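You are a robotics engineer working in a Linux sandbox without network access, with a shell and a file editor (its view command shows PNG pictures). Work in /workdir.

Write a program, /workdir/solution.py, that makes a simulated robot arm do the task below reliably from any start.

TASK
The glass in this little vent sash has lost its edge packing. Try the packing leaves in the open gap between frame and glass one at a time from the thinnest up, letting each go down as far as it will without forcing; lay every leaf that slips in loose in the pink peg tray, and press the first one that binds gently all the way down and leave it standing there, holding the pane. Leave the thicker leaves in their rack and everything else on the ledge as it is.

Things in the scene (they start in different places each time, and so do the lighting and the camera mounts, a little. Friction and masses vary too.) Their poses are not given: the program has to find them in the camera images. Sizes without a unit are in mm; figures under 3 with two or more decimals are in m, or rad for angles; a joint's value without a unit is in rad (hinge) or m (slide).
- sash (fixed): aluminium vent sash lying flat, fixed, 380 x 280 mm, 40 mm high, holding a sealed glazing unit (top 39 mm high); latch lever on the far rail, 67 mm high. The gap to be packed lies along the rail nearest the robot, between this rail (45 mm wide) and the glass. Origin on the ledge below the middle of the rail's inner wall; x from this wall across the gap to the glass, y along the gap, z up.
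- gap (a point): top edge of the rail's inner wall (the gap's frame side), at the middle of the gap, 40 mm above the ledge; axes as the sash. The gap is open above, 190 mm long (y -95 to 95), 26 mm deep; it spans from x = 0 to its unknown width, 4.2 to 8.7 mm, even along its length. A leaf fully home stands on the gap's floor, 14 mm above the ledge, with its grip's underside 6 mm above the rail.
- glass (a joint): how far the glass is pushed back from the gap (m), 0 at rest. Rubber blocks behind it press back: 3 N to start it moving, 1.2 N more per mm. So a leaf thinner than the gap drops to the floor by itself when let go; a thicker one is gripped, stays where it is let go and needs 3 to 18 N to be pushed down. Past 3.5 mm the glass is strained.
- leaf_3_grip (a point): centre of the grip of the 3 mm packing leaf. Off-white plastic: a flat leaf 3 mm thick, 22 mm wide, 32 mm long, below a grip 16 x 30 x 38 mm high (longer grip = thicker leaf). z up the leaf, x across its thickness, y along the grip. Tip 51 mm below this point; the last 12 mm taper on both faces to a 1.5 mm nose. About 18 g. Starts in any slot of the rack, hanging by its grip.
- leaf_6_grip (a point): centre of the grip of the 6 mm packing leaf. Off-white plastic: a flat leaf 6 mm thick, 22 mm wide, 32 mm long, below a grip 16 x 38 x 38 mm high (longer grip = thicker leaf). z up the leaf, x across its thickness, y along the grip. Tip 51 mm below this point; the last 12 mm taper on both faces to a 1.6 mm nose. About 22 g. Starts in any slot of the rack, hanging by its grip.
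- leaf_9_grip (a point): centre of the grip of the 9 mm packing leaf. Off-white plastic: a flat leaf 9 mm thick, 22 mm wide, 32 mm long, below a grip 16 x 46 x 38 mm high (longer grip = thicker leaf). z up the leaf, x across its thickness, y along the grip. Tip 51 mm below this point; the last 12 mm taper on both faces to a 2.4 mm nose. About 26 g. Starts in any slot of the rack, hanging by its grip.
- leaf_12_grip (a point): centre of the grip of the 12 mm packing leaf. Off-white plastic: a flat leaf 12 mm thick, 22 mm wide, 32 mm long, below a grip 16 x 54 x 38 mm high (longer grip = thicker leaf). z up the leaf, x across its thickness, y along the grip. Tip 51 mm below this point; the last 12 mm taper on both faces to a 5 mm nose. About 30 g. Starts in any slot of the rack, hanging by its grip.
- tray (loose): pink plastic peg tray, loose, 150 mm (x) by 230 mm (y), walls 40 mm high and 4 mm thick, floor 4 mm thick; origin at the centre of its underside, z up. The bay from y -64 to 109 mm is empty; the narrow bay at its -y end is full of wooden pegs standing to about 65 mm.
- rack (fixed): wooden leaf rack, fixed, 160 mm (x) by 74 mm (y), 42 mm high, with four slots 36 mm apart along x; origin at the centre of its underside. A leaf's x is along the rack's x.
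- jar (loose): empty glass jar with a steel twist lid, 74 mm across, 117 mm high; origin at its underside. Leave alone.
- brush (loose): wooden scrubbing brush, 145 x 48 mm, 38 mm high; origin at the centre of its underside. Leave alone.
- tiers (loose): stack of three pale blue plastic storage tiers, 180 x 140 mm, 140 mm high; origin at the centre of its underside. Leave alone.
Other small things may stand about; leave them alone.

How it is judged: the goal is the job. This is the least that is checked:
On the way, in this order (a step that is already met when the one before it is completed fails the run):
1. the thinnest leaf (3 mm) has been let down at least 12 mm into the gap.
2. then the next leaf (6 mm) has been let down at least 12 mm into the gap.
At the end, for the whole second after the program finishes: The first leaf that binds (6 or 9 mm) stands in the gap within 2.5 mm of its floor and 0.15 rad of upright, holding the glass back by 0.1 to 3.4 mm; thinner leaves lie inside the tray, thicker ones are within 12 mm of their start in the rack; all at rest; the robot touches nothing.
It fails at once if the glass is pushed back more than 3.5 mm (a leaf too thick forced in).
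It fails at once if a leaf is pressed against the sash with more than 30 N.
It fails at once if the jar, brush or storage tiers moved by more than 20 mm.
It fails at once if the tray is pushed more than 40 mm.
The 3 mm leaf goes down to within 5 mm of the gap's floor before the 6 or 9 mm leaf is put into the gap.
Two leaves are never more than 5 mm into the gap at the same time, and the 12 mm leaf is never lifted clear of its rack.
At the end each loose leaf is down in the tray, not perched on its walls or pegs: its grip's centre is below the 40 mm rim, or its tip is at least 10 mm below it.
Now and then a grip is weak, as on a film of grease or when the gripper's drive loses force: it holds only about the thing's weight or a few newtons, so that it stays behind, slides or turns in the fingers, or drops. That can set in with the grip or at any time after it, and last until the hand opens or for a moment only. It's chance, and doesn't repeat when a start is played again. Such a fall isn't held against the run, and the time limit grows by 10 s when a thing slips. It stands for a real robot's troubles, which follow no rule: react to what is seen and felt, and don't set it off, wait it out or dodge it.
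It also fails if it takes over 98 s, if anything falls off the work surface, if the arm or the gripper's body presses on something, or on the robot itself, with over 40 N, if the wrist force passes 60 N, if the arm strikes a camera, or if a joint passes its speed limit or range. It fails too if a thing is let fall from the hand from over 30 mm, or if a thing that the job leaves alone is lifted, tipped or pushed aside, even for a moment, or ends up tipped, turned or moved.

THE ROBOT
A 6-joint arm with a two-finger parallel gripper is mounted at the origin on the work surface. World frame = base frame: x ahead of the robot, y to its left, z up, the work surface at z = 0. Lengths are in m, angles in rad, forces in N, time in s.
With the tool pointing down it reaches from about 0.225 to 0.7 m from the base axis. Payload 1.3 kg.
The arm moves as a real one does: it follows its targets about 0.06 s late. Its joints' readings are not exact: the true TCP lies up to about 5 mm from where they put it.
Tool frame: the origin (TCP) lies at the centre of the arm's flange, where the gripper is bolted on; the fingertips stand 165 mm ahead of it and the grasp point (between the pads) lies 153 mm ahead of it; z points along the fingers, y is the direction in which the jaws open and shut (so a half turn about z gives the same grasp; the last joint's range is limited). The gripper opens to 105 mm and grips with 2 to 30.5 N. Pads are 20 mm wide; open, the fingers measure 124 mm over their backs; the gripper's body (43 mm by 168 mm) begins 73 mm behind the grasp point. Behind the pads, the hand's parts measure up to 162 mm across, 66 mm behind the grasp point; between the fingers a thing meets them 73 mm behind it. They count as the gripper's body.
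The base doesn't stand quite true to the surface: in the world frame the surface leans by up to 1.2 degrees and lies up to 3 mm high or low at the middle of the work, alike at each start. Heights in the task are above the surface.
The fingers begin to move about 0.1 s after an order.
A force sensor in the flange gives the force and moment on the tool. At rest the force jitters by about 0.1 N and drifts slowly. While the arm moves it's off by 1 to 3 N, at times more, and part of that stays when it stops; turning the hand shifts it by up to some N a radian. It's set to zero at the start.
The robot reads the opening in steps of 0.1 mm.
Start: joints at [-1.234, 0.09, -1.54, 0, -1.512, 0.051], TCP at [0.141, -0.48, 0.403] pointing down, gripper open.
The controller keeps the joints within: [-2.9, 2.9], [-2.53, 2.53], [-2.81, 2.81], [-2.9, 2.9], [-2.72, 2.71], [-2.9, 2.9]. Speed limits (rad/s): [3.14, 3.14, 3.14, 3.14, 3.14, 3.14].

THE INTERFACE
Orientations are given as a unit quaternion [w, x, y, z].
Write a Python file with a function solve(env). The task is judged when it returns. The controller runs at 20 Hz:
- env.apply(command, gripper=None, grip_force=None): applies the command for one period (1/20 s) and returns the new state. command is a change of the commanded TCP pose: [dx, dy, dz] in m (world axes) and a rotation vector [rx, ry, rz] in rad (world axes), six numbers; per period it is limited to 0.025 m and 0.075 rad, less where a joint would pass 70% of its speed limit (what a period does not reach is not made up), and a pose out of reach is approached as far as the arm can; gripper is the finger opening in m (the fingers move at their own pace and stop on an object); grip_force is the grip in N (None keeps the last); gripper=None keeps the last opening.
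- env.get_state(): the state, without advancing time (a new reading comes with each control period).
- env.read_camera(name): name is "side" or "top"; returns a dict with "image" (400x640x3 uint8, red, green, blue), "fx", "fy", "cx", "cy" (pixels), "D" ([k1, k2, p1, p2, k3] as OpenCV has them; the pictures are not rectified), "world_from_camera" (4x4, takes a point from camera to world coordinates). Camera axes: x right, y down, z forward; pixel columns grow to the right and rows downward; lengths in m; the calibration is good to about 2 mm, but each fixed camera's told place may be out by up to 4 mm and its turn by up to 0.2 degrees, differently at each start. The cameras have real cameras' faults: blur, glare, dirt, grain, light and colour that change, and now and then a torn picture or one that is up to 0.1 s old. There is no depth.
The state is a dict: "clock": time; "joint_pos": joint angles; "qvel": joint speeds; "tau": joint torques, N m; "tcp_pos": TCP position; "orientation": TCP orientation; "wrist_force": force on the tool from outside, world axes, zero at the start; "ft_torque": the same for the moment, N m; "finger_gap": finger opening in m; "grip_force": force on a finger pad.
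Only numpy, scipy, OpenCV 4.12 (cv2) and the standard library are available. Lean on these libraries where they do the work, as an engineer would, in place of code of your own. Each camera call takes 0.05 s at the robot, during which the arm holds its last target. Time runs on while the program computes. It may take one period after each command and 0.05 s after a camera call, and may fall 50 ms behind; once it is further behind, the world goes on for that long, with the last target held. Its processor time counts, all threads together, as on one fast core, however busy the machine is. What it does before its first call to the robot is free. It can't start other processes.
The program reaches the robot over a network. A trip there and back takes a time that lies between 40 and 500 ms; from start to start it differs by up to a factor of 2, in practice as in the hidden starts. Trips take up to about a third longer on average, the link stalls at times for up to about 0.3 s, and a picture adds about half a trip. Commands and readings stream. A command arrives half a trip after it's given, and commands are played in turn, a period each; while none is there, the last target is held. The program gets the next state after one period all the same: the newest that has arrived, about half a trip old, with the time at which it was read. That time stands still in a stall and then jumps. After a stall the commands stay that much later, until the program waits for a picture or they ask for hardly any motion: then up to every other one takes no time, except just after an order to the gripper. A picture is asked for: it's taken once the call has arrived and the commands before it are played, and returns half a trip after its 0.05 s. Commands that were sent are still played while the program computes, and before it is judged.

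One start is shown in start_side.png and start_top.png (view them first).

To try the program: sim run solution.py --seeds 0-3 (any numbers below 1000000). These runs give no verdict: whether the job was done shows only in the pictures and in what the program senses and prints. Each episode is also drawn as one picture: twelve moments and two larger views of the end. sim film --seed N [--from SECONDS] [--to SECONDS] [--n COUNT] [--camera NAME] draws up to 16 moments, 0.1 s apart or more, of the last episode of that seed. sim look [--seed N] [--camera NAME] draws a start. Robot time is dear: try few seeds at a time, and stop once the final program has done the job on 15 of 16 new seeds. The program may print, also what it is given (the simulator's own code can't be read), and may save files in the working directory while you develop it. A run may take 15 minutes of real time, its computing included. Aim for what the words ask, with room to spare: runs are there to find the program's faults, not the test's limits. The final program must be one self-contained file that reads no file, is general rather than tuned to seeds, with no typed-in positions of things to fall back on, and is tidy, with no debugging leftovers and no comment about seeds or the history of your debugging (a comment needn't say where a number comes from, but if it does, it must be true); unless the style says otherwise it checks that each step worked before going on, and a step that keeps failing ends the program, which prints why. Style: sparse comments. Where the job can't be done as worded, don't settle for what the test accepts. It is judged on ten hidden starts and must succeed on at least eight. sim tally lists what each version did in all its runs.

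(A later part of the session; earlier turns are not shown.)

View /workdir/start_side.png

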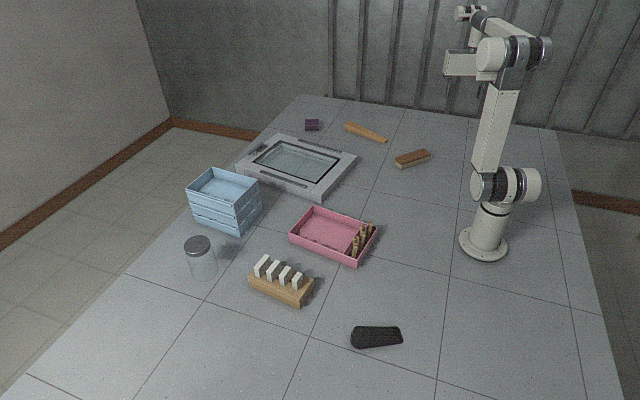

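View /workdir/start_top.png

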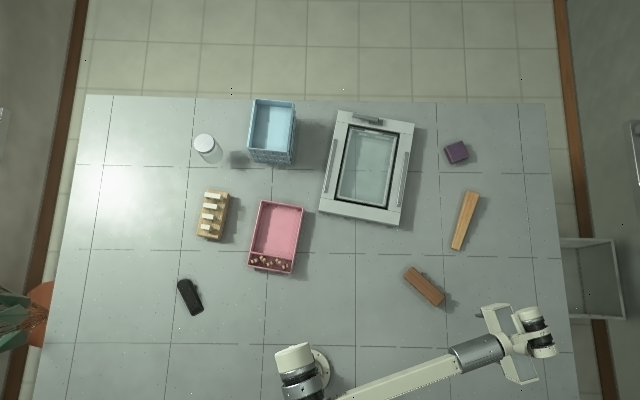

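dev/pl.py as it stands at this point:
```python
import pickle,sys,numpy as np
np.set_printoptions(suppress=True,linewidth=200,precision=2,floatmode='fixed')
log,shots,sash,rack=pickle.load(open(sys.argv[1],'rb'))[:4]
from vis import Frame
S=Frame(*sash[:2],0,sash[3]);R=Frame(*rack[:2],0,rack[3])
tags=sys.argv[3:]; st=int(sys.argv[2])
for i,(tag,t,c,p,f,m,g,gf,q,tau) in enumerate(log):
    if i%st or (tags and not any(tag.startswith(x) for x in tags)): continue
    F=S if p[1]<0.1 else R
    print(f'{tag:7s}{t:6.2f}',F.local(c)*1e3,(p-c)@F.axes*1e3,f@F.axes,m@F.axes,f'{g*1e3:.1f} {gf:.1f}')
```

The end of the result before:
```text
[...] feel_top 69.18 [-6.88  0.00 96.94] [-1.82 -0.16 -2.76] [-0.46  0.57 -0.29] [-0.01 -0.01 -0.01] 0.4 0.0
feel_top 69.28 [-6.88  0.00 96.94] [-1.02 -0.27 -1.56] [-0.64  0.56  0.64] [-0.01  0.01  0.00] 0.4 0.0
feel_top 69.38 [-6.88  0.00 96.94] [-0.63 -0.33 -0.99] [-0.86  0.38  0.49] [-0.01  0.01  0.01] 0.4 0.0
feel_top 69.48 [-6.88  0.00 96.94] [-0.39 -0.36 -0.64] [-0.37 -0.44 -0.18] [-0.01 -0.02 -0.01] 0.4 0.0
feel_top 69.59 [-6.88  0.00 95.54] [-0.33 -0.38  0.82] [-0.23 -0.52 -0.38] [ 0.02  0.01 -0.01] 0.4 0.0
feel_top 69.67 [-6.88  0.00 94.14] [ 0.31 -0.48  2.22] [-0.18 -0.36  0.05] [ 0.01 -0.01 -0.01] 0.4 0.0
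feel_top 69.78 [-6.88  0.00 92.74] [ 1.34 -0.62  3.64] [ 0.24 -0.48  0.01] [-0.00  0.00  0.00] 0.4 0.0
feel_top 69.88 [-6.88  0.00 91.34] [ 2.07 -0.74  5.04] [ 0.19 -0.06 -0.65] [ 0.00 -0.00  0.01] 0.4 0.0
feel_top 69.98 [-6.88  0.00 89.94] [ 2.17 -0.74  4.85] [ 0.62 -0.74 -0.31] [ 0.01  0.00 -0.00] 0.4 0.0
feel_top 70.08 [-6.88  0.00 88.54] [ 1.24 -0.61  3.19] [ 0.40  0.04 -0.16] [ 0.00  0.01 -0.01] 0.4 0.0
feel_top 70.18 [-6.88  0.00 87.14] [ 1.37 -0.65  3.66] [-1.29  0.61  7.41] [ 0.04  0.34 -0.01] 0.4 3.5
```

```bash
cd /workdir/dev; python3 pl.py data/run_a1bd31.pkl 2 measure enter sink feel_walls | awk '{ if ($0 ~ /[a-z] *(13|15|16|17|18|19|25|26|27|28|29|30|39|40|42|43|57|58)\.[0-9][0-9] \[/) print }' | cut -c1-3,9-
```

```text
mealeaf 13.08 [13.00 -0.00 67.44] [-0.47 -0.77 -4.31] [-0.11 -0.26 -0.30] [-0.00  0.01  0.01] 15.9 19.7
mealeaf 13.18 [13.00 -0.00 85.10] [ -1.93  -2.25 -19.62] [ 0.03  0.10 -2.73] [ 0.05  0.01 -0.00] 15.9 19.6
mealeaf 13.28 [ 13.01  -0.06 111.52] [ -2.26  -2.53 -27.17] [-0.10  1.78 -1.39] [-0.02  0.01 -0.00] 15.9 19.6
mealeaf 13.37 [ 13.72  -4.91 133.40] [ -2.07   3.24 -25.38] [ 0.30  0.57 -0.78] [ 0.02 -0.02 -0.00] 15.9 19.6
mealeaf 13.48 [ 15.58 -17.47 140.00] [-2.82 12.38 -5.51] [-0.72  0.61  0.21] [ 0.01  0.04 -0.01] 15.9 19.6
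mealeaf 13.58 [ 18.51 -37.35 140.00] [-2.33 19.38  2.30] [-0.61 -0.09 -0.33] [0.02 0.01 0.00] 15.9 19.6
mealeaf 13.69 [ 22.44 -63.95 140.00] [-3.50 21.39  0.36] [-0.10  0.55 -0.50] [ 0.02  0.00 -0.01] 15.9 19.6
mealeaf 13.79 [ 27.24 -96.46 140.00] [-4.20 25.25 -0.22] [-0.31 -0.21  0.10] [ 0.01  0.01 -0.01] 15.9 19.6
mealeaf 13.89 [  32.76 -133.88  140.00] [-4.57 28.63 -0.10] [-1.15  1.33  0.35] [-0.00 -0.01  0.00] 15.9 19.6
mealeaf 13.98 [  38.85 -175.08  140.00] [-5.33 34.53  0.03] [-0.03  1.40  0.02] [-0.00  0.00 -0.01] 15.9 19.6
mealeaf 15.07 [-12.00   0.00 119.43] [-0.06  2.24 18.06] [-0.45 -0.35  0.91] [-0.05  0.01  0.01] 15.9 19.6
mealeaf 15.18 [-12.00   0.00 101.90] [ 2.68 -0.53 18.33] [-0.70  1.42  0.48] [-0.02 -0.01  0.00] 15.9 19.6
mealeaf 15.28 [-12.00   0.00  97.94] [ 0.83 -0.25  4.65] [-1.00  0.88  0.06] [-0.01  0.02 -0.01] 15.9 19.6
mealeaf 15.38 [-12.00   0.00  97.94] [ 0.19 -0.16  0.40] [-0.19  0.55  0.34] [-0.01  0.01  0.01] 15.9 19.6
mealeaf 15.48 [-12.00   0.00  97.94] [ 0.40 -0.18  0.46] [-0.03  0.15  1.30] [-0.01  0.02  0.00] 15.9 19.6
mealeaf 15.58 [-12.00   0.00  97.34] [ 0.37 -0.18  0.99] [-0.16  0.01  0.16] [ 0.00  0.01 -0.01] 15.9 19.6
mealeaf 15.68 [-12.00   0.00  96.14] [ 0.93 -0.27  2.13] [ 0.37 -0.08  0.15] [-0.02 -0.01 -0.01] 15.9 19.6
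mealeaf 15.78 [-12.00   0.00  94.94] [ 0.92 -0.25  2.03] [-0.21  0.03  0.10] [-0.01 -0.01 -0.00] 15.9 19.6
mealeaf 15.88 [-12.00   0.00  93.74] [ 0.48 -0.20  1.36] [ 0.14  0.24 -0.12] [-0.00 -0.01 -0.01] 15.9 19.6
mealeaf 15.98 [-12.00   0.00  92.54] [ 0.25 -0.16  0.99] [ 0.22 -0.28 -0.02] [ 0.01 -0.01 -0.01] 15.9 19.6
mealeaf 16.09 [-12.00   0.00  91.34] [ 0.16 -0.14  0.71] [-0.28  0.13  0.15] [ 0.00  0.00 -0.02] 15.9 19.6
mealeaf 16.18 [-12.00   0.00  90.14] [ 0.24 -0.17  1.07] [-0.45 -0.21  1.61] [ 0.02  0.13 -0.01] 15.9 19.6
mealeaf 16.27 [-12.00   0.00  88.94] [ 0.28 -0.17  1.37] [-0.66 -0.74  1.41] [0.03 0.19 0.00] 15.9 19.6
mealeaf 16.38 [-12.00   0.00  87.74] [ 0.23 -0.17  1.06] [-0.88 -0.34  1.64] [0.02 0.15 0.00] 15.9 19.6
mealeaf 16.49 [-12.00   0.00  86.54] [ 0.21 -0.17  0.82] [-0.23 -0.42  1.40] [ 0.02  0.14 -0.00] 15.9 19.6
mealeaf 16.58 [-12.00   0.00  85.34] [ 0.20 -0.23  0.85] [-0.64  0.02  1.69] [ 0.02  0.12 -0.01] 15.9 19.6
mealeaf 16.69 [-12.00   0.00  84.14] [ 0.18 -0.34  0.70] [-0.43 -0.55  1.30] [0.02 0.10 0.01] 15.9 19.6
mealeaf 16.79 [-12.00   0.00  82.94] [ 0.16 -0.38  0.68] [-0.32 -0.75  1.23] [-0.01  0.08  0.02] 15.9 19.6
mealeaf 16.79 [-12.00   0.00  81.74] [ 0.16 -0.38  1.88] [-0.32 -0.75  1.23] [-0.01  0.08  0.02] 15.9 19.6
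mealeaf 16.99 [-12.00   0.00  81.74] [ 0.31 -0.41  1.39] [-2.57 -0.30  5.97] [0.08 0.52 0.01] 15.9 20.0
mealeaf 17.08 [-12.00   0.00  81.74] [ 0.34 -0.42  1.33] [-3.55  0.22  7.08] [0.14 0.69 0.00] 15.9 20.0
ent17.18 [-12.00   0.00  84.38] [ 0.35 -0.41 -1.31] [-3.68 -0.16  6.82] [0.12 0.70 0.01] 15.9 20.0
ent17.29 [-4.72  0.00 85.63] [-7.09 -0.38 -2.37] [-0.36 -0.35  1.71] [-0.00  0.03  0.01] 15.9 20.0
ent17.38 [ 3.00  0.00 85.63] [-12.34  -0.75  -2.42] [-3.68  0.91  2.66] [ 0.08  0.49 -0.00] 15.9 20.0
ent17.48 [ 3.00  0.00 85.63] [-2.62 -1.79 -2.83] [ 0.77 -0.63 -1.36] [-0.01 -0.10  0.02] 15.9 20.0
ent17.58 [ 3.00  0.00 85.63] [-1.53 -1.57 -2.96] [-0.14 -0.58 -0.34] [-0.01 -0.03 -0.01] 15.9 20.0
ent17.69 [ 3.00  0.00 85.63] [-1.59 -1.05 -2.98] [-0.20 -0.59 -0.55] [-0.00 -0.01  0.01] 15.9 20.0
ent17.78 [ 3.00  0.00 85.63] [-1.29 -0.70 -2.71] [-0.69 -0.47 -0.64] [ 0.00 -0.01  0.01] 15.9 20.0
ent17.88 [ 3.00  0.00 85.63] [-0.85 -0.48 -2.28] [-0.40 -0.55 -0.82] [-0.01 -0.03 -0.00] 15.9 20.0
ent17.98 [ 3.00  0.00 85.03] [-0.59 -0.29 -1.45] [-0.09  0.18  0.07] [-0.00 -0.00 -0.00] 15.9 20.0
ent18.09 [ 3.00  0.00 83.83] [-0.54 -0.22 -0.24] [ 0.25 -0.01  0.01] [0.01 0.01 0.01] 15.9 20.0
ent18.18 [ 3.00  0.00 82.63] [ 0.19 -0.29  0.94] [0.40 0.23 0.18] [ 0.00  0.01 -0.01] 15.9 20.0
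ent18.28 [ 3.00  0.00 81.43] [ 0.97 -0.40  2.15] [0.18 0.63 0.48] [-0.01  0.02  0.00] 15.9 20.0
ent18.38 [ 3.00  0.00 80.23] [ 1.72 -0.49  3.36] [0.39 0.20 0.45] [-0.01  0.01 -0.00] 15.9 20.0
ent18.48 [ 3.00  0.00 79.03] [ 2.16 -0.56  4.17] [0.07 0.52 0.19] [-0.01 -0.01  0.02] 15.9 20.0
ent18.58 [ 3.00  0.00 77.83] [ 2.02 -0.56  4.25] [-1.45  0.73  6.30] [ 0.09  0.30 -0.01] 15.9 20.0
ent18.68 [ 3.00  0.00 82.18] [ 2.13 -0.58 -0.19] [-2.24  0.71  8.03] [ 0.11  0.54 -0.00] 15.9 20.0
ent18.78 [ 3.93  0.00 85.63] [ 0.47 -0.46 -3.42] [2.64 0.54 3.28] [-0.09 -0.42  0.01] 15.9 20.0
ent18.88 [ 5.20  0.00 85.63] [-2.33 -0.05 -2.63] [ 0.42  0.35 -0.55] [-0.00  0.02 -0.00] 15.9 20.0
ent18.97 [ 5.20  0.00 85.63] [-1.25 -0.06 -1.46] [ 0.26  0.84 -0.20] [-0.01 -0.01 -0.00] 15.9 20.0
ent18.97 [ 5.20  0.00 85.63] [-1.25 -0.06 -1.46] [ 0.26  0.84 -0.20] [-0.01 -0.01 -0.00] 15.9 20.0
ent19.19 [ 5.20  0.00 85.63] [-0.49 -0.16 -0.53] [ 0.10  0.48 -0.28] [-0.01  0.00 -0.01] 15.9 20.0
ent19.28 [ 5.20  0.00 85.63] [-0.22 -0.20 -0.24] [-0.08  0.56 -0.16] [-0.02  0.01 -0.01] 15.9 20.0
ent19.38 [ 5.20  0.00 85.03] [-0.05 -0.23  0.56] [ 0.38 -0.23 -0.28] [-0.01 -0.01  0.01] 15.9 20.0
ent19.48 [ 5.20  0.00 83.83] [-0.14 -0.22  1.28] [ 0.21 -0.04 -0.01] [ 0.01  0.00 -0.00] 15.9 20.0
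ent19.57 [ 5.20  0.00 82.63] [ 0.18 -0.26  1.47] [-0.33 -0.11 -0.06] [ 0.01  0.00 -0.00] 15.9 20.0
ent19.68 [ 5.20  0.00 81.43] [ 0.79 -0.35  1.72] [-0.20 -0.59  0.30] [ 0.01 -0.00  0.00] 15.9 20.0
ent19.78 [ 5.20  0.00 80.23] [ 1.35 -0.43  2.16] [ 0.05 -0.49  0.56] [-0.00  0.01  0.01] 15.9 20.0
ent19.88 [ 5.20  0.00 79.03] [ 1.52 -0.46  3.12] [-2.81  0.27  5.46] [0.12 0.58 0.01] 15.9 20.0
ent19.98 [ 5.20  0.00 82.22] [ 1.81 -0.49 -0.20] [-3.12  0.90  7.65] [0.22 0.70 0.02] 15.9 20.0
ent25.06 [-3.60  0.00 85.63] [-0.75  1.35 -2.43] [ 0.30  0.02 -0.83] [ 0.01 -0.00  0.01] 15.9 20.0
ent25.18 [-3.60  0.00 85.63] [-0.83  0.79 -2.20] [ 0.55  0.45 -1.17] [ 0.00  0.01 -0.00] 15.9 20.0
ent25.27 [-3.60  0.00 85.03] [-0.80  0.45 -1.25] [ 0.18 -0.01 -0.22] [-0.01 -0.00  0.00] 15.9 20.0
ent25.38 [-3.60  0.00 83.83] [-0.39  0.06  0.14] [-0.35 -0.55 -0.08] [-0.01 -0.01  0.01] 15.9 20.0
ent25.48 [-3.60  0.00 82.63] [ 0.26 -0.18  1.35] [-0.84 -0.36  0.38] [-0.00 -0.02 -0.00] 15.9 20.0
ent25.58 [-3.60  0.00 81.43] [ 0.90 -0.35  2.55] [-0.20 -0.24  0.68] [ 0.01  0.00 -0.00] 15.9 20.0
ent25.68 [-3.60  0.00 80.23] [ 1.51 -0.46  3.70] [-0.39 -0.40  0.43] [ 0.00 -0.02  0.00] 15.9 20.0
ent25.78 [-3.60  0.00 79.03] [ 1.45 -0.46  4.01] [0.01 0.13 0.65] [-0.01  0.02  0.00] 15.9 20.0
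ent25.88 [-3.60  0.00 77.83] [ 0.95 -0.39  3.03] [ 0.31 -0.33  0.53] [ 0.01  0.02 -0.00] 15.9 20.0
ent25.98 [-3.60  0.00 76.63] [ 0.49 -0.33  1.99] [ 0.04 -0.24  0.59] [-0.00 -0.00 -0.02] 15.9 20.0
ent26.08 [-3.60  0.00 75.43] [ 0.25 -0.28  1.36] [-0.12 -0.80  0.93] [ 0.00  0.01 -0.02] 15.9 20.0
sin26.18 [-3.60  0.00 76.96] [ 0.06 -0.25 -1.28] [-0.55 -0.76  0.51] [-0.00  0.03  0.01] 15.9 20.0
sin26.27 [-3.60  0.00 75.56] [-0.04 -0.24  0.22] [-0.34 -0.71  0.70] [-0.01 -0.01 -0.00] 15.9 20.0
sin26.37 [-3.60  0.00 74.16] [-0.02 -0.25  1.46] [-0.45 -0.73  0.07] [-0.01 -0.00  0.00] 15.9 20.0
sin26.37 [-3.60  0.00 72.76] [-0.02 -0.25  2.86] [-0.45 -0.73  0.07] [-0.01 -0.00  0.00] 15.9 20.0
sin26.58 [-3.60  0.00 72.76] [-0.03 -0.25  0.51] [-0.43 -1.36  0.28] [0.00 0.01 0.01] 15.9 20.0
sin26.68 [-3.60  0.00 71.36] [ 0.12 -0.27  1.42] [-0.39 -1.09  0.80] [ 0.01 -0.00  0.01] 15.9 20.0
sin26.78 [-3.60  0.00 69.96] [ 0.16 -0.27  1.88] [-0.25 -1.00  1.17] [-0.01  0.01 -0.01] 15.9 20.0
sin26.88 [-3.60  0.00 68.56] [ 0.06 -0.26  1.71] [-0.22 -1.08  0.90] [-0.00 -0.01 -0.00] 15.9 20.0
sin26.99 [-3.60  0.00 67.16] [-0.00 -0.25  1.48] [-0.91 -0.04  0.41] [ 0.01  0.00 -0.00] 15.9 20.0
sin27.07 [-3.60  0.00 65.76] [ 0.00 -0.25  1.82] [-0.39 -0.29  0.47] [-0.01  0.01  0.01] 15.9 20.0
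sin27.18 [-3.60  0.00 64.36] [ 0.02 -0.25  1.59] [-0.27 -0.16  0.65] [-0.01  0.01  0.00] 15.9 20.0
sin27.28 [-3.60  0.00 62.96] [ 0.01 -0.24  1.58] [-0.21 -0.21  0.40] [-0.02  0.02  0.00] 15.9 20.0
sin27.38 [-3.60  0.00 61.56] [ 0.02 -0.25  1.60] [-0.74 -0.04  0.29] [ 0.00 -0.01  0.00] 15.9 20.0
sin27.48 [-3.60  0.00 60.16] [ 0.03 -0.24  1.72] [-0.10 -0.73  0.50] [0.00 0.01 0.01] 15.9 20.0
sin27.58 [-3.60  0.00 58.76] [ 0.03 -0.25  1.60] [-0.22 -0.60  0.28] [0.00 0.03 0.00] 15.9 20.0
sin27.68 [-3.60  0.00 57.36] [ 0.01 -0.25  1.60] [0.21 0.08 0.82] [-0.01  0.02 -0.01] 15.9 20.0
sin27.78 [-3.60  0.00 55.96] [ 0.03 -0.26  1.59] [ 0.02 -0.41  1.07] [-0.01  0.03 -0.00] 15.9 20.0
sin27.88 [-3.60  0.00 54.56] [ 0.19 -0.28  2.57] [-2.88 -0.04  6.58] [0.10 0.55 0.01] 15.9 20.0
feels 27.98 [-3.65  0.00 57.23] [ 0.39 -0.33 -0.27] [-5.06  1.18 10.65] [ 0.24  1.12 -0.01] 15.9 20.0
feels 28.07 [-3.65  0.00 62.69] [ 0.29 -0.32 -5.69] [-2.15  0.72  8.64] [ 0.16  0.47 -0.02] 15.9 20.0
feels 28.19 [-3.65  0.00 63.13] [-1.91 -0.01 -5.48] [-0.29 -0.60  0.66] [-0.02  0.01  0.01] 15.9 20.0
feels 28.29 [-3.65  0.00 63.13] [-2.23  0.05 -5.03] [-0.34 -0.78  0.53] [-0.01 -0.00 -0.01] 15.9 20.0
feels 28.36 [-3.65  0.00 63.13] [-2.19  0.04 -4.48] [-0.18 -0.53  0.57] [ 0.00  0.01 -0.01] 15.9 20.0
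feels 28.48 [-3.65  0.00 63.13] [-1.69 -0.03 -3.06] [0.11 0.26 0.31] [-0.00  0.00 -0.01] 15.9 20.0
feels 28.58 [-3.65  0.00 63.13] [-0.92 -0.14 -1.80] [ 0.22 -0.39  0.13] [ 0.00 -0.01 -0.02] 15.9 20.0
feels 28.68 [-3.65  0.00 63.13] [-0.46 -0.20 -1.06] [ 0.51 -0.54  0.09] [0.01 0.00 0.00] 15.9 20.0
feels 28.78 [-3.65  0.00 63.13] [-0.22 -0.24 -0.67] [ 0.29 -0.42  0.44] [-0.00  0.01 -0.00] 15.9 20.0
feels 28.88 [-4.35  0.00 63.13] [ 0.56 -0.25 -0.43] [-0.16 -0.16  0.22] [-0.00  0.01 -0.02] 15.9 20.0
feels 28.98 [-5.05  0.00 63.13] [ 1.54 -0.31  0.47] [0.15 0.00 0.05] [-0.01 -0.00 -0.02] 15.9 20.0
feels 29.07 [-5.75  0.00 63.13] [ 2.52 -0.53  1.53] [ 0.13 -0.63 -0.11] [-0.01  0.00  0.00] 15.9 20.0
feels 29.18 [-6.45  0.00 63.13] [ 2.17 -0.52  1.52] [-0.08 -0.68  0.63] [-0.01  0.01  0.00] 15.9 20.0
feels 29.28 [-7.15  0.00 63.13] [ 1.42 -0.41  0.72] [-0.53 -0.40 -0.08] [ 0.01 -0.02 -0.00] 15.9 20.0
feels 29.38 [-7.85  0.00 63.13] [ 1.16 -0.36  0.28] [0.37 0.09 0.94] [-0.02 -0.15  0.01] 15.9 20.0
feels 29.48 [-8.20  0.00 63.13] [ 1.37 -0.35  0.31] [ 2.66 -0.70 -0.92] [-0.03 -0.60  0.01] 15.9 20.0
feels 29.59 [-6.34  0.00 63.13] [-0.52 -0.34  0.34] [ 3.73 -0.71 -1.34] [-0.03 -0.81  0.02] 15.9 20.0
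feels 29.68 [-5.64  0.00 63.13] [-1.19 -0.35  0.62] [ 2.19 -0.49 -1.29] [-0.02 -0.54 -0.00] 15.9 20.0
feels 29.78 [-4.94  0.00 63.13] [-1.74 -0.39  0.96] [-0.22 -0.23  0.62] [ 0.01 -0.04  0.01] 15.9 20.0
feels 29.88 [-4.24  0.00 63.13] [-1.75 -0.50  0.42] [-0.56 -0.71  0.09] [-0.01 -0.00 -0.01] 15.9 20.0
feels 29.98 [-3.54  0.00 63.13] [-1.39 -0.65  0.04] [-0.33 -0.98  0.25] [ 0.00 -0.00  0.00] 15.9 20.0
feels 30.07 [-2.84  0.00 63.13] [-1.19 -0.79 -0.15] [-0.15 -0.83  0.06] [-0.01 -0.01 -0.00] 15.9 20.0
feels 30.19 [-2.14  0.00 63.13] [-0.89 -0.94 -0.26] [-0.72 -0.30  0.15] [-0.02  0.00  0.01] 15.9 20.0
feels 30.28 [-1.44  0.00 63.13] [-1.29 -1.01 -0.40] [-2.03 -0.10  1.36] [-0.01  0.31  0.00] 15.9 20.0
feels 30.38 [-1.09  0.00 63.13] [-1.53 -1.03 -0.66] [-3.73 -0.26  2.22] [-0.00  0.65  0.01] 15.9 20.0
feels 30.48 [-3.72 -0.00 63.13] [ 1.37 -1.03 -0.75] [-4.20 -0.86  2.88] [-0.06  0.73  0.01] 15.9 20.0
mealeaf 39.48 [-59.00   0.00  65.00] [-0.42 -0.88 -1.56] [ 0.03 -0.47 -0.09] [ 0.02 -0.05  0.01] 15.9 20.0
mealeaf 39.58 [-59.00   0.00  74.44] [ -0.42  -0.85 -11.00] [ 0.09 -0.38 -0.41] [ 0.01 -0.03  0.02] 15.9 9.6
mealeaf 39.68 [-59.00   0.00  98.02] [ -1.87  -2.64 -27.60] [-0.01 -0.31 -2.52] [ 0.02 -0.01  0.01] 15.9 9.5
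mealeaf 39.78 [-58.60  -1.42 123.85] [ -1.88  -0.70 -29.68] [1.32 0.62 0.03] [ 0.02 -0.03 -0.00] 15.9 9.5
mealeaf 39.88 [-56.25  -9.69 138.93] [ -3.42   8.31 -19.14] [0.41 0.63 0.80] [0.04 0.01 0.01] 15.9 9.5
mealeaf 39.99 [-51.87 -25.11 140.00] [-4.32 16.76 -0.10] [-0.74  1.49  1.06] [ 0.07 -0.02  0.01] 15.9 9.5
mealeaf 40.08 [-45.59 -47.23 140.00] [-6.02 23.95  1.93] [-0.83  0.18  1.29] [ 0.05 -0.02 -0.00] 15.9 9.5
mealeaf 40.17 [-37.59 -75.42 140.00] [-8.85 30.61  0.15] [-0.44  0.33 -1.42] [ 0.03 -0.02  0.00] 15.9 9.5
mealeaf 40.27 [ -28.09 -108.87  140.00] [-10.43  35.91  -0.22] [-1.10  1.61 -0.85] [ 0.04 -0.01  0.00] 15.9 9.5
mealeaf 40.38 [ -17.38 -146.60  140.00] [-10.76  37.45  -0.07] [ 0.11  1.24 -0.94] [ 0.03 -0.02  0.01] 15.9 9.5
mealeaf 40.48 [  -5.75 -187.55  140.00] [-12.50  43.81   0.05] [-0.82 -0.12  0.40] [ 0.02 -0.00  0.01] 15.9 9.5
mealeaf 40.58 [   6.45 -230.52  140.00] [-12.01  42.42   0.19] [ 0.76  0.25 -1.52] [ 0.00 -0.02  0.01] 15.9 9.5
mealeaf 40.69 [-83.15 241.26 140.00] [-11.24  39.46   0.37] [-0.15  1.89  0.19] [ 0.01 -0.02  0.01] 15.9 9.5
mealeaf 40.77 [-70.71 198.02 140.00] [-13.12  46.22   0.49] [ 0.57  0.96 -0.08] [-0.01 -0.01  0.02] 15.9 9.5
mealeaf 40.88 [-58.75 156.49 140.00] [-12.59  40.50   0.58] [ 0.94  0.68 -0.43] [-0.01  0.00 -0.01] 15.9 9.5
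mealeaf 40.98 [-47.64 117.88 140.00] [-12.32  37.55   1.19] [-0.34  0.94  0.75] [ 0.00 -0.01  0.00] 15.9 9.5
mealeaf 42.08 [-13.71   0.00  97.34] [ 0.30 -0.19  0.82] [0.39 0.09 0.88] [-0.01 -0.01 -0.00] 15.9 9.5
mealeaf 42.18 [-13.71   0.00  96.14] [ 0.69 -0.29  2.00] [0.36 0.26 0.73] [-0.03  0.02 -0.04] 15.9 9.5
mealeaf 42.28 [-13.71   0.00  94.94] [ 1.02 -0.35  2.40] [0.12 0.12 1.89] [-0.01 -0.00 -0.00] 15.9 9.5
mealeaf 42.39 [-13.71   0.00  93.74] [ 0.57 -0.30  1.63] [ 1.06 -0.28  1.04] [-0.01  0.00  0.00] 15.9 9.5
mealeaf 42.48 [-13.71   0.00  92.54] [ 0.31 -0.26  1.30] [ 0.72 -0.10  1.00] [-0.02  0.01 -0.02] 15.9 9.5
mealeaf 42.58 [-13.71   0.00  91.34] [ 0.20 -0.24  1.19] [0.92 0.10 1.29] [ 0.01  0.01 -0.00] 15.9 9.5
mealeaf 42.68 [-13.71   0.00  90.14] [ 0.21 -0.25  1.18] [ 0.32 -0.26  1.92] [ 0.01  0.09 -0.00] 15.9 9.5
mealeaf 42.77 [-13.71   0.00  88.94] [ 0.21 -0.26  1.33] [-0.47  0.04  1.52] [ 0.02  0.09 -0.01] 15.9 9.5
mealeaf 42.88 [-13.71   0.00  87.74] [ 0.18 -0.25  1.10] [ 0.38 -0.20  1.94] [ 0.01  0.06 -0.02] 15.9 9.5
mealeaf 42.97 [-13.71   0.00  86.54] [ 0.17 -0.26  1.23] [ 0.09 -0.44  1.89] [0.02 0.05 0.01] 15.9 9.5
mealeaf 43.08 [-13.71   0.00  85.34] [ 0.16 -0.25  0.99] [ 0.16 -0.04  2.45] [-0.00  0.04  0.00] 15.9 9.5
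mealeaf 43.18 [-13.71   0.00  84.74] [ 0.15 -0.24  0.35] [ 0.55 -0.38  1.89] [ 0.01  0.02 -0.00] 15.9 9.5
mealeaf 43.27 [-13.71   0.00  83.54] [ 0.15 -0.25  0.84] [0.51 0.03 1.62] [-0.00  0.00 -0.02] 15.9 9.5
mealeaf 43.39 [-13.71   0.00  82.34] [ 0.15 -0.26  0.97] [0.30 0.18 4.20] [ 0.06  0.14 -0.01] 15.9 20.0
mealeaf 43.48 [-13.71   0.00  81.74] [ 0.30 -0.30  1.46] [-2.15  1.26  7.47] [ 0.18  0.62 -0.01] 15.9 20.0
ent43.58 [-13.71   0.00  84.56] [ 0.36 -0.33 -1.40] [-2.39  1.22  8.43] [ 0.22  0.74 -0.01] 15.9 20.0
ent43.67 [-7.38 -0.00 85.81] [-6.11 -0.30 -2.59] [0.24 0.45 6.53] [ 0.10  0.14 -0.02] 15.9 20.0
ent43.77 [-4.71 -0.00 85.81] [-6.25 -0.68 -2.47] [-1.77  0.85  3.79] [0.06 0.43 0.00] 15.9 20.0
ent43.80 [-4.71 -0.00 85.81] [-4.41 -0.94 -2.46] [-0.68  0.94  2.52] [ 0.03  0.32 -0.01] 15.9 20.0
ent43.98 [-4.71 -0.00 85.81] [-1.33 -1.00 -2.59] [ 0.28 -0.11  0.19] [ 0.01 -0.01 -0.01] 15.9 20.0
mealeaf 57.08 [-17.26  16.30 140.00] [-12.19  51.65   0.81] [0.49 0.07 0.81] [-0.05 -0.02 -0.02] 15.9 20.0
mealeaf 57.18 [-14.67   4.39 138.53] [-8.82 36.46  2.25] [-0.12 -1.83 -1.78] [-0.03 -0.01 -0.01] 15.9 20.0
mealeaf 57.27 [-13.71   0.02 123.67] [-5.55 21.66 17.05] [ 0.24 -1.02 -0.85] [-0.03 -0.02 -0.01] 15.9 20.0
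mealeaf 57.38 [-13.71  -0.00 104.74] [-2.08  6.59 35.31] [ 0.95 -1.16  0.54] [-0.05 -0.01 -0.01] 15.9 20.0
mealeaf 57.49 [-13.71  -0.00  97.94] [ 1.96 -0.08 31.71] [0.08 0.06 1.97] [-0.04 -0.04 -0.00] 15.9 20.0
mealeaf 57.58 [-13.71  -0.00  97.94] [ 2.15 -0.40 14.05] [ 0.67  0.50 -0.33] [-0.00 -0.03 -0.01] 15.9 20.0
mealeaf 57.68 [-13.71  -0.00  97.94] [ 0.03 -0.09  0.86] [ 0.14 -0.26 -0.66] [ 0.02  0.01 -0.01] 15.9 20.0
mealeaf 57.78 [-13.71  -0.00  97.94] [ 0.22 -0.13 -0.07] [0.12 0.12 0.25] [-0.01  0.00 -0.02] 15.9 20.0
mealeaf 57.88 [-13.71  -0.00  97.94] [ 0.18 -0.11 -0.12] [-0.12  0.24  0.34] [0.01 0.00 0.00] 15.9 20.0
mealeaf 57.97 [-13.71  -0.00  96.74] [ 0.25 -0.13  1.11] [-0.41 -0.17  0.10] [-0.01 -0.02  0.02] 15.9 20.0
mealeaf 58.02 [-13.71  -0.00  95.54] [ 0.53 -0.16  2.31] [-0.73 -0.21  0.03] [-0.00 -0.02  0.02] 15.9 20.0
mealeaf 58.18 [-13.71  -0.00  94.94] [ 0.90 -0.28  1.83] [ 0.03  0.00 -0.12] [-0.01 -0.00  0.01] 15.9 20.0
mealeaf 58.28 [-13.71  -0.00  93.74] [ 0.54 -0.23  1.39] [-0.37 -0.71 -0.25] [ 0.01 -0.01  0.02] 15.9 20.0
mealeaf 58.38 [-13.71  -0.00  92.54] [ 0.30 -0.18  1.10] [ 0.23 -0.49  0.19] [ 0.01 -0.01  0.01] 15.9 20.0
mealeaf 58.48 [-13.71  -0.00  91.34] [ 0.28 -0.20  1.21] [-1.19  0.17  3.90] [0.08 0.23 0.00] 15.9 20.0
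mealeaf 58.58 [-13.71  -0.00  90.74] [ 0.43 -0.24  1.71] [-3.47  1.01  7.49] [0.20 0.80 0.00] 15.9 20.0
ent58.67 [-13.71  -0.00  93.80] [ 0.44 -0.25 -1.35] [-3.61  0.78  7.76] [ 0.21  0.85 -0.01] 15.9 20.0
ent58.78 [-7.38 -0.00 95.05] [-6.08 -0.20 -2.42] [-0.68  0.15  0.89] [ 0.08 -0.03  0.01] 15.9 20.0
ent58.88 [-4.71 -0.00 95.05] [-4.48 -0.85 -2.41] [-0.28  0.62  0.11] [-0.00 -0.00 -0.00] 15.9 20.0
ent58.98 [-4.71 -0.00 95.05] [-1.06 -1.35 -2.32] [-0.09  0.04 -0.36] [-0.00 -0.02 -0.00] 15.9 20.0
```

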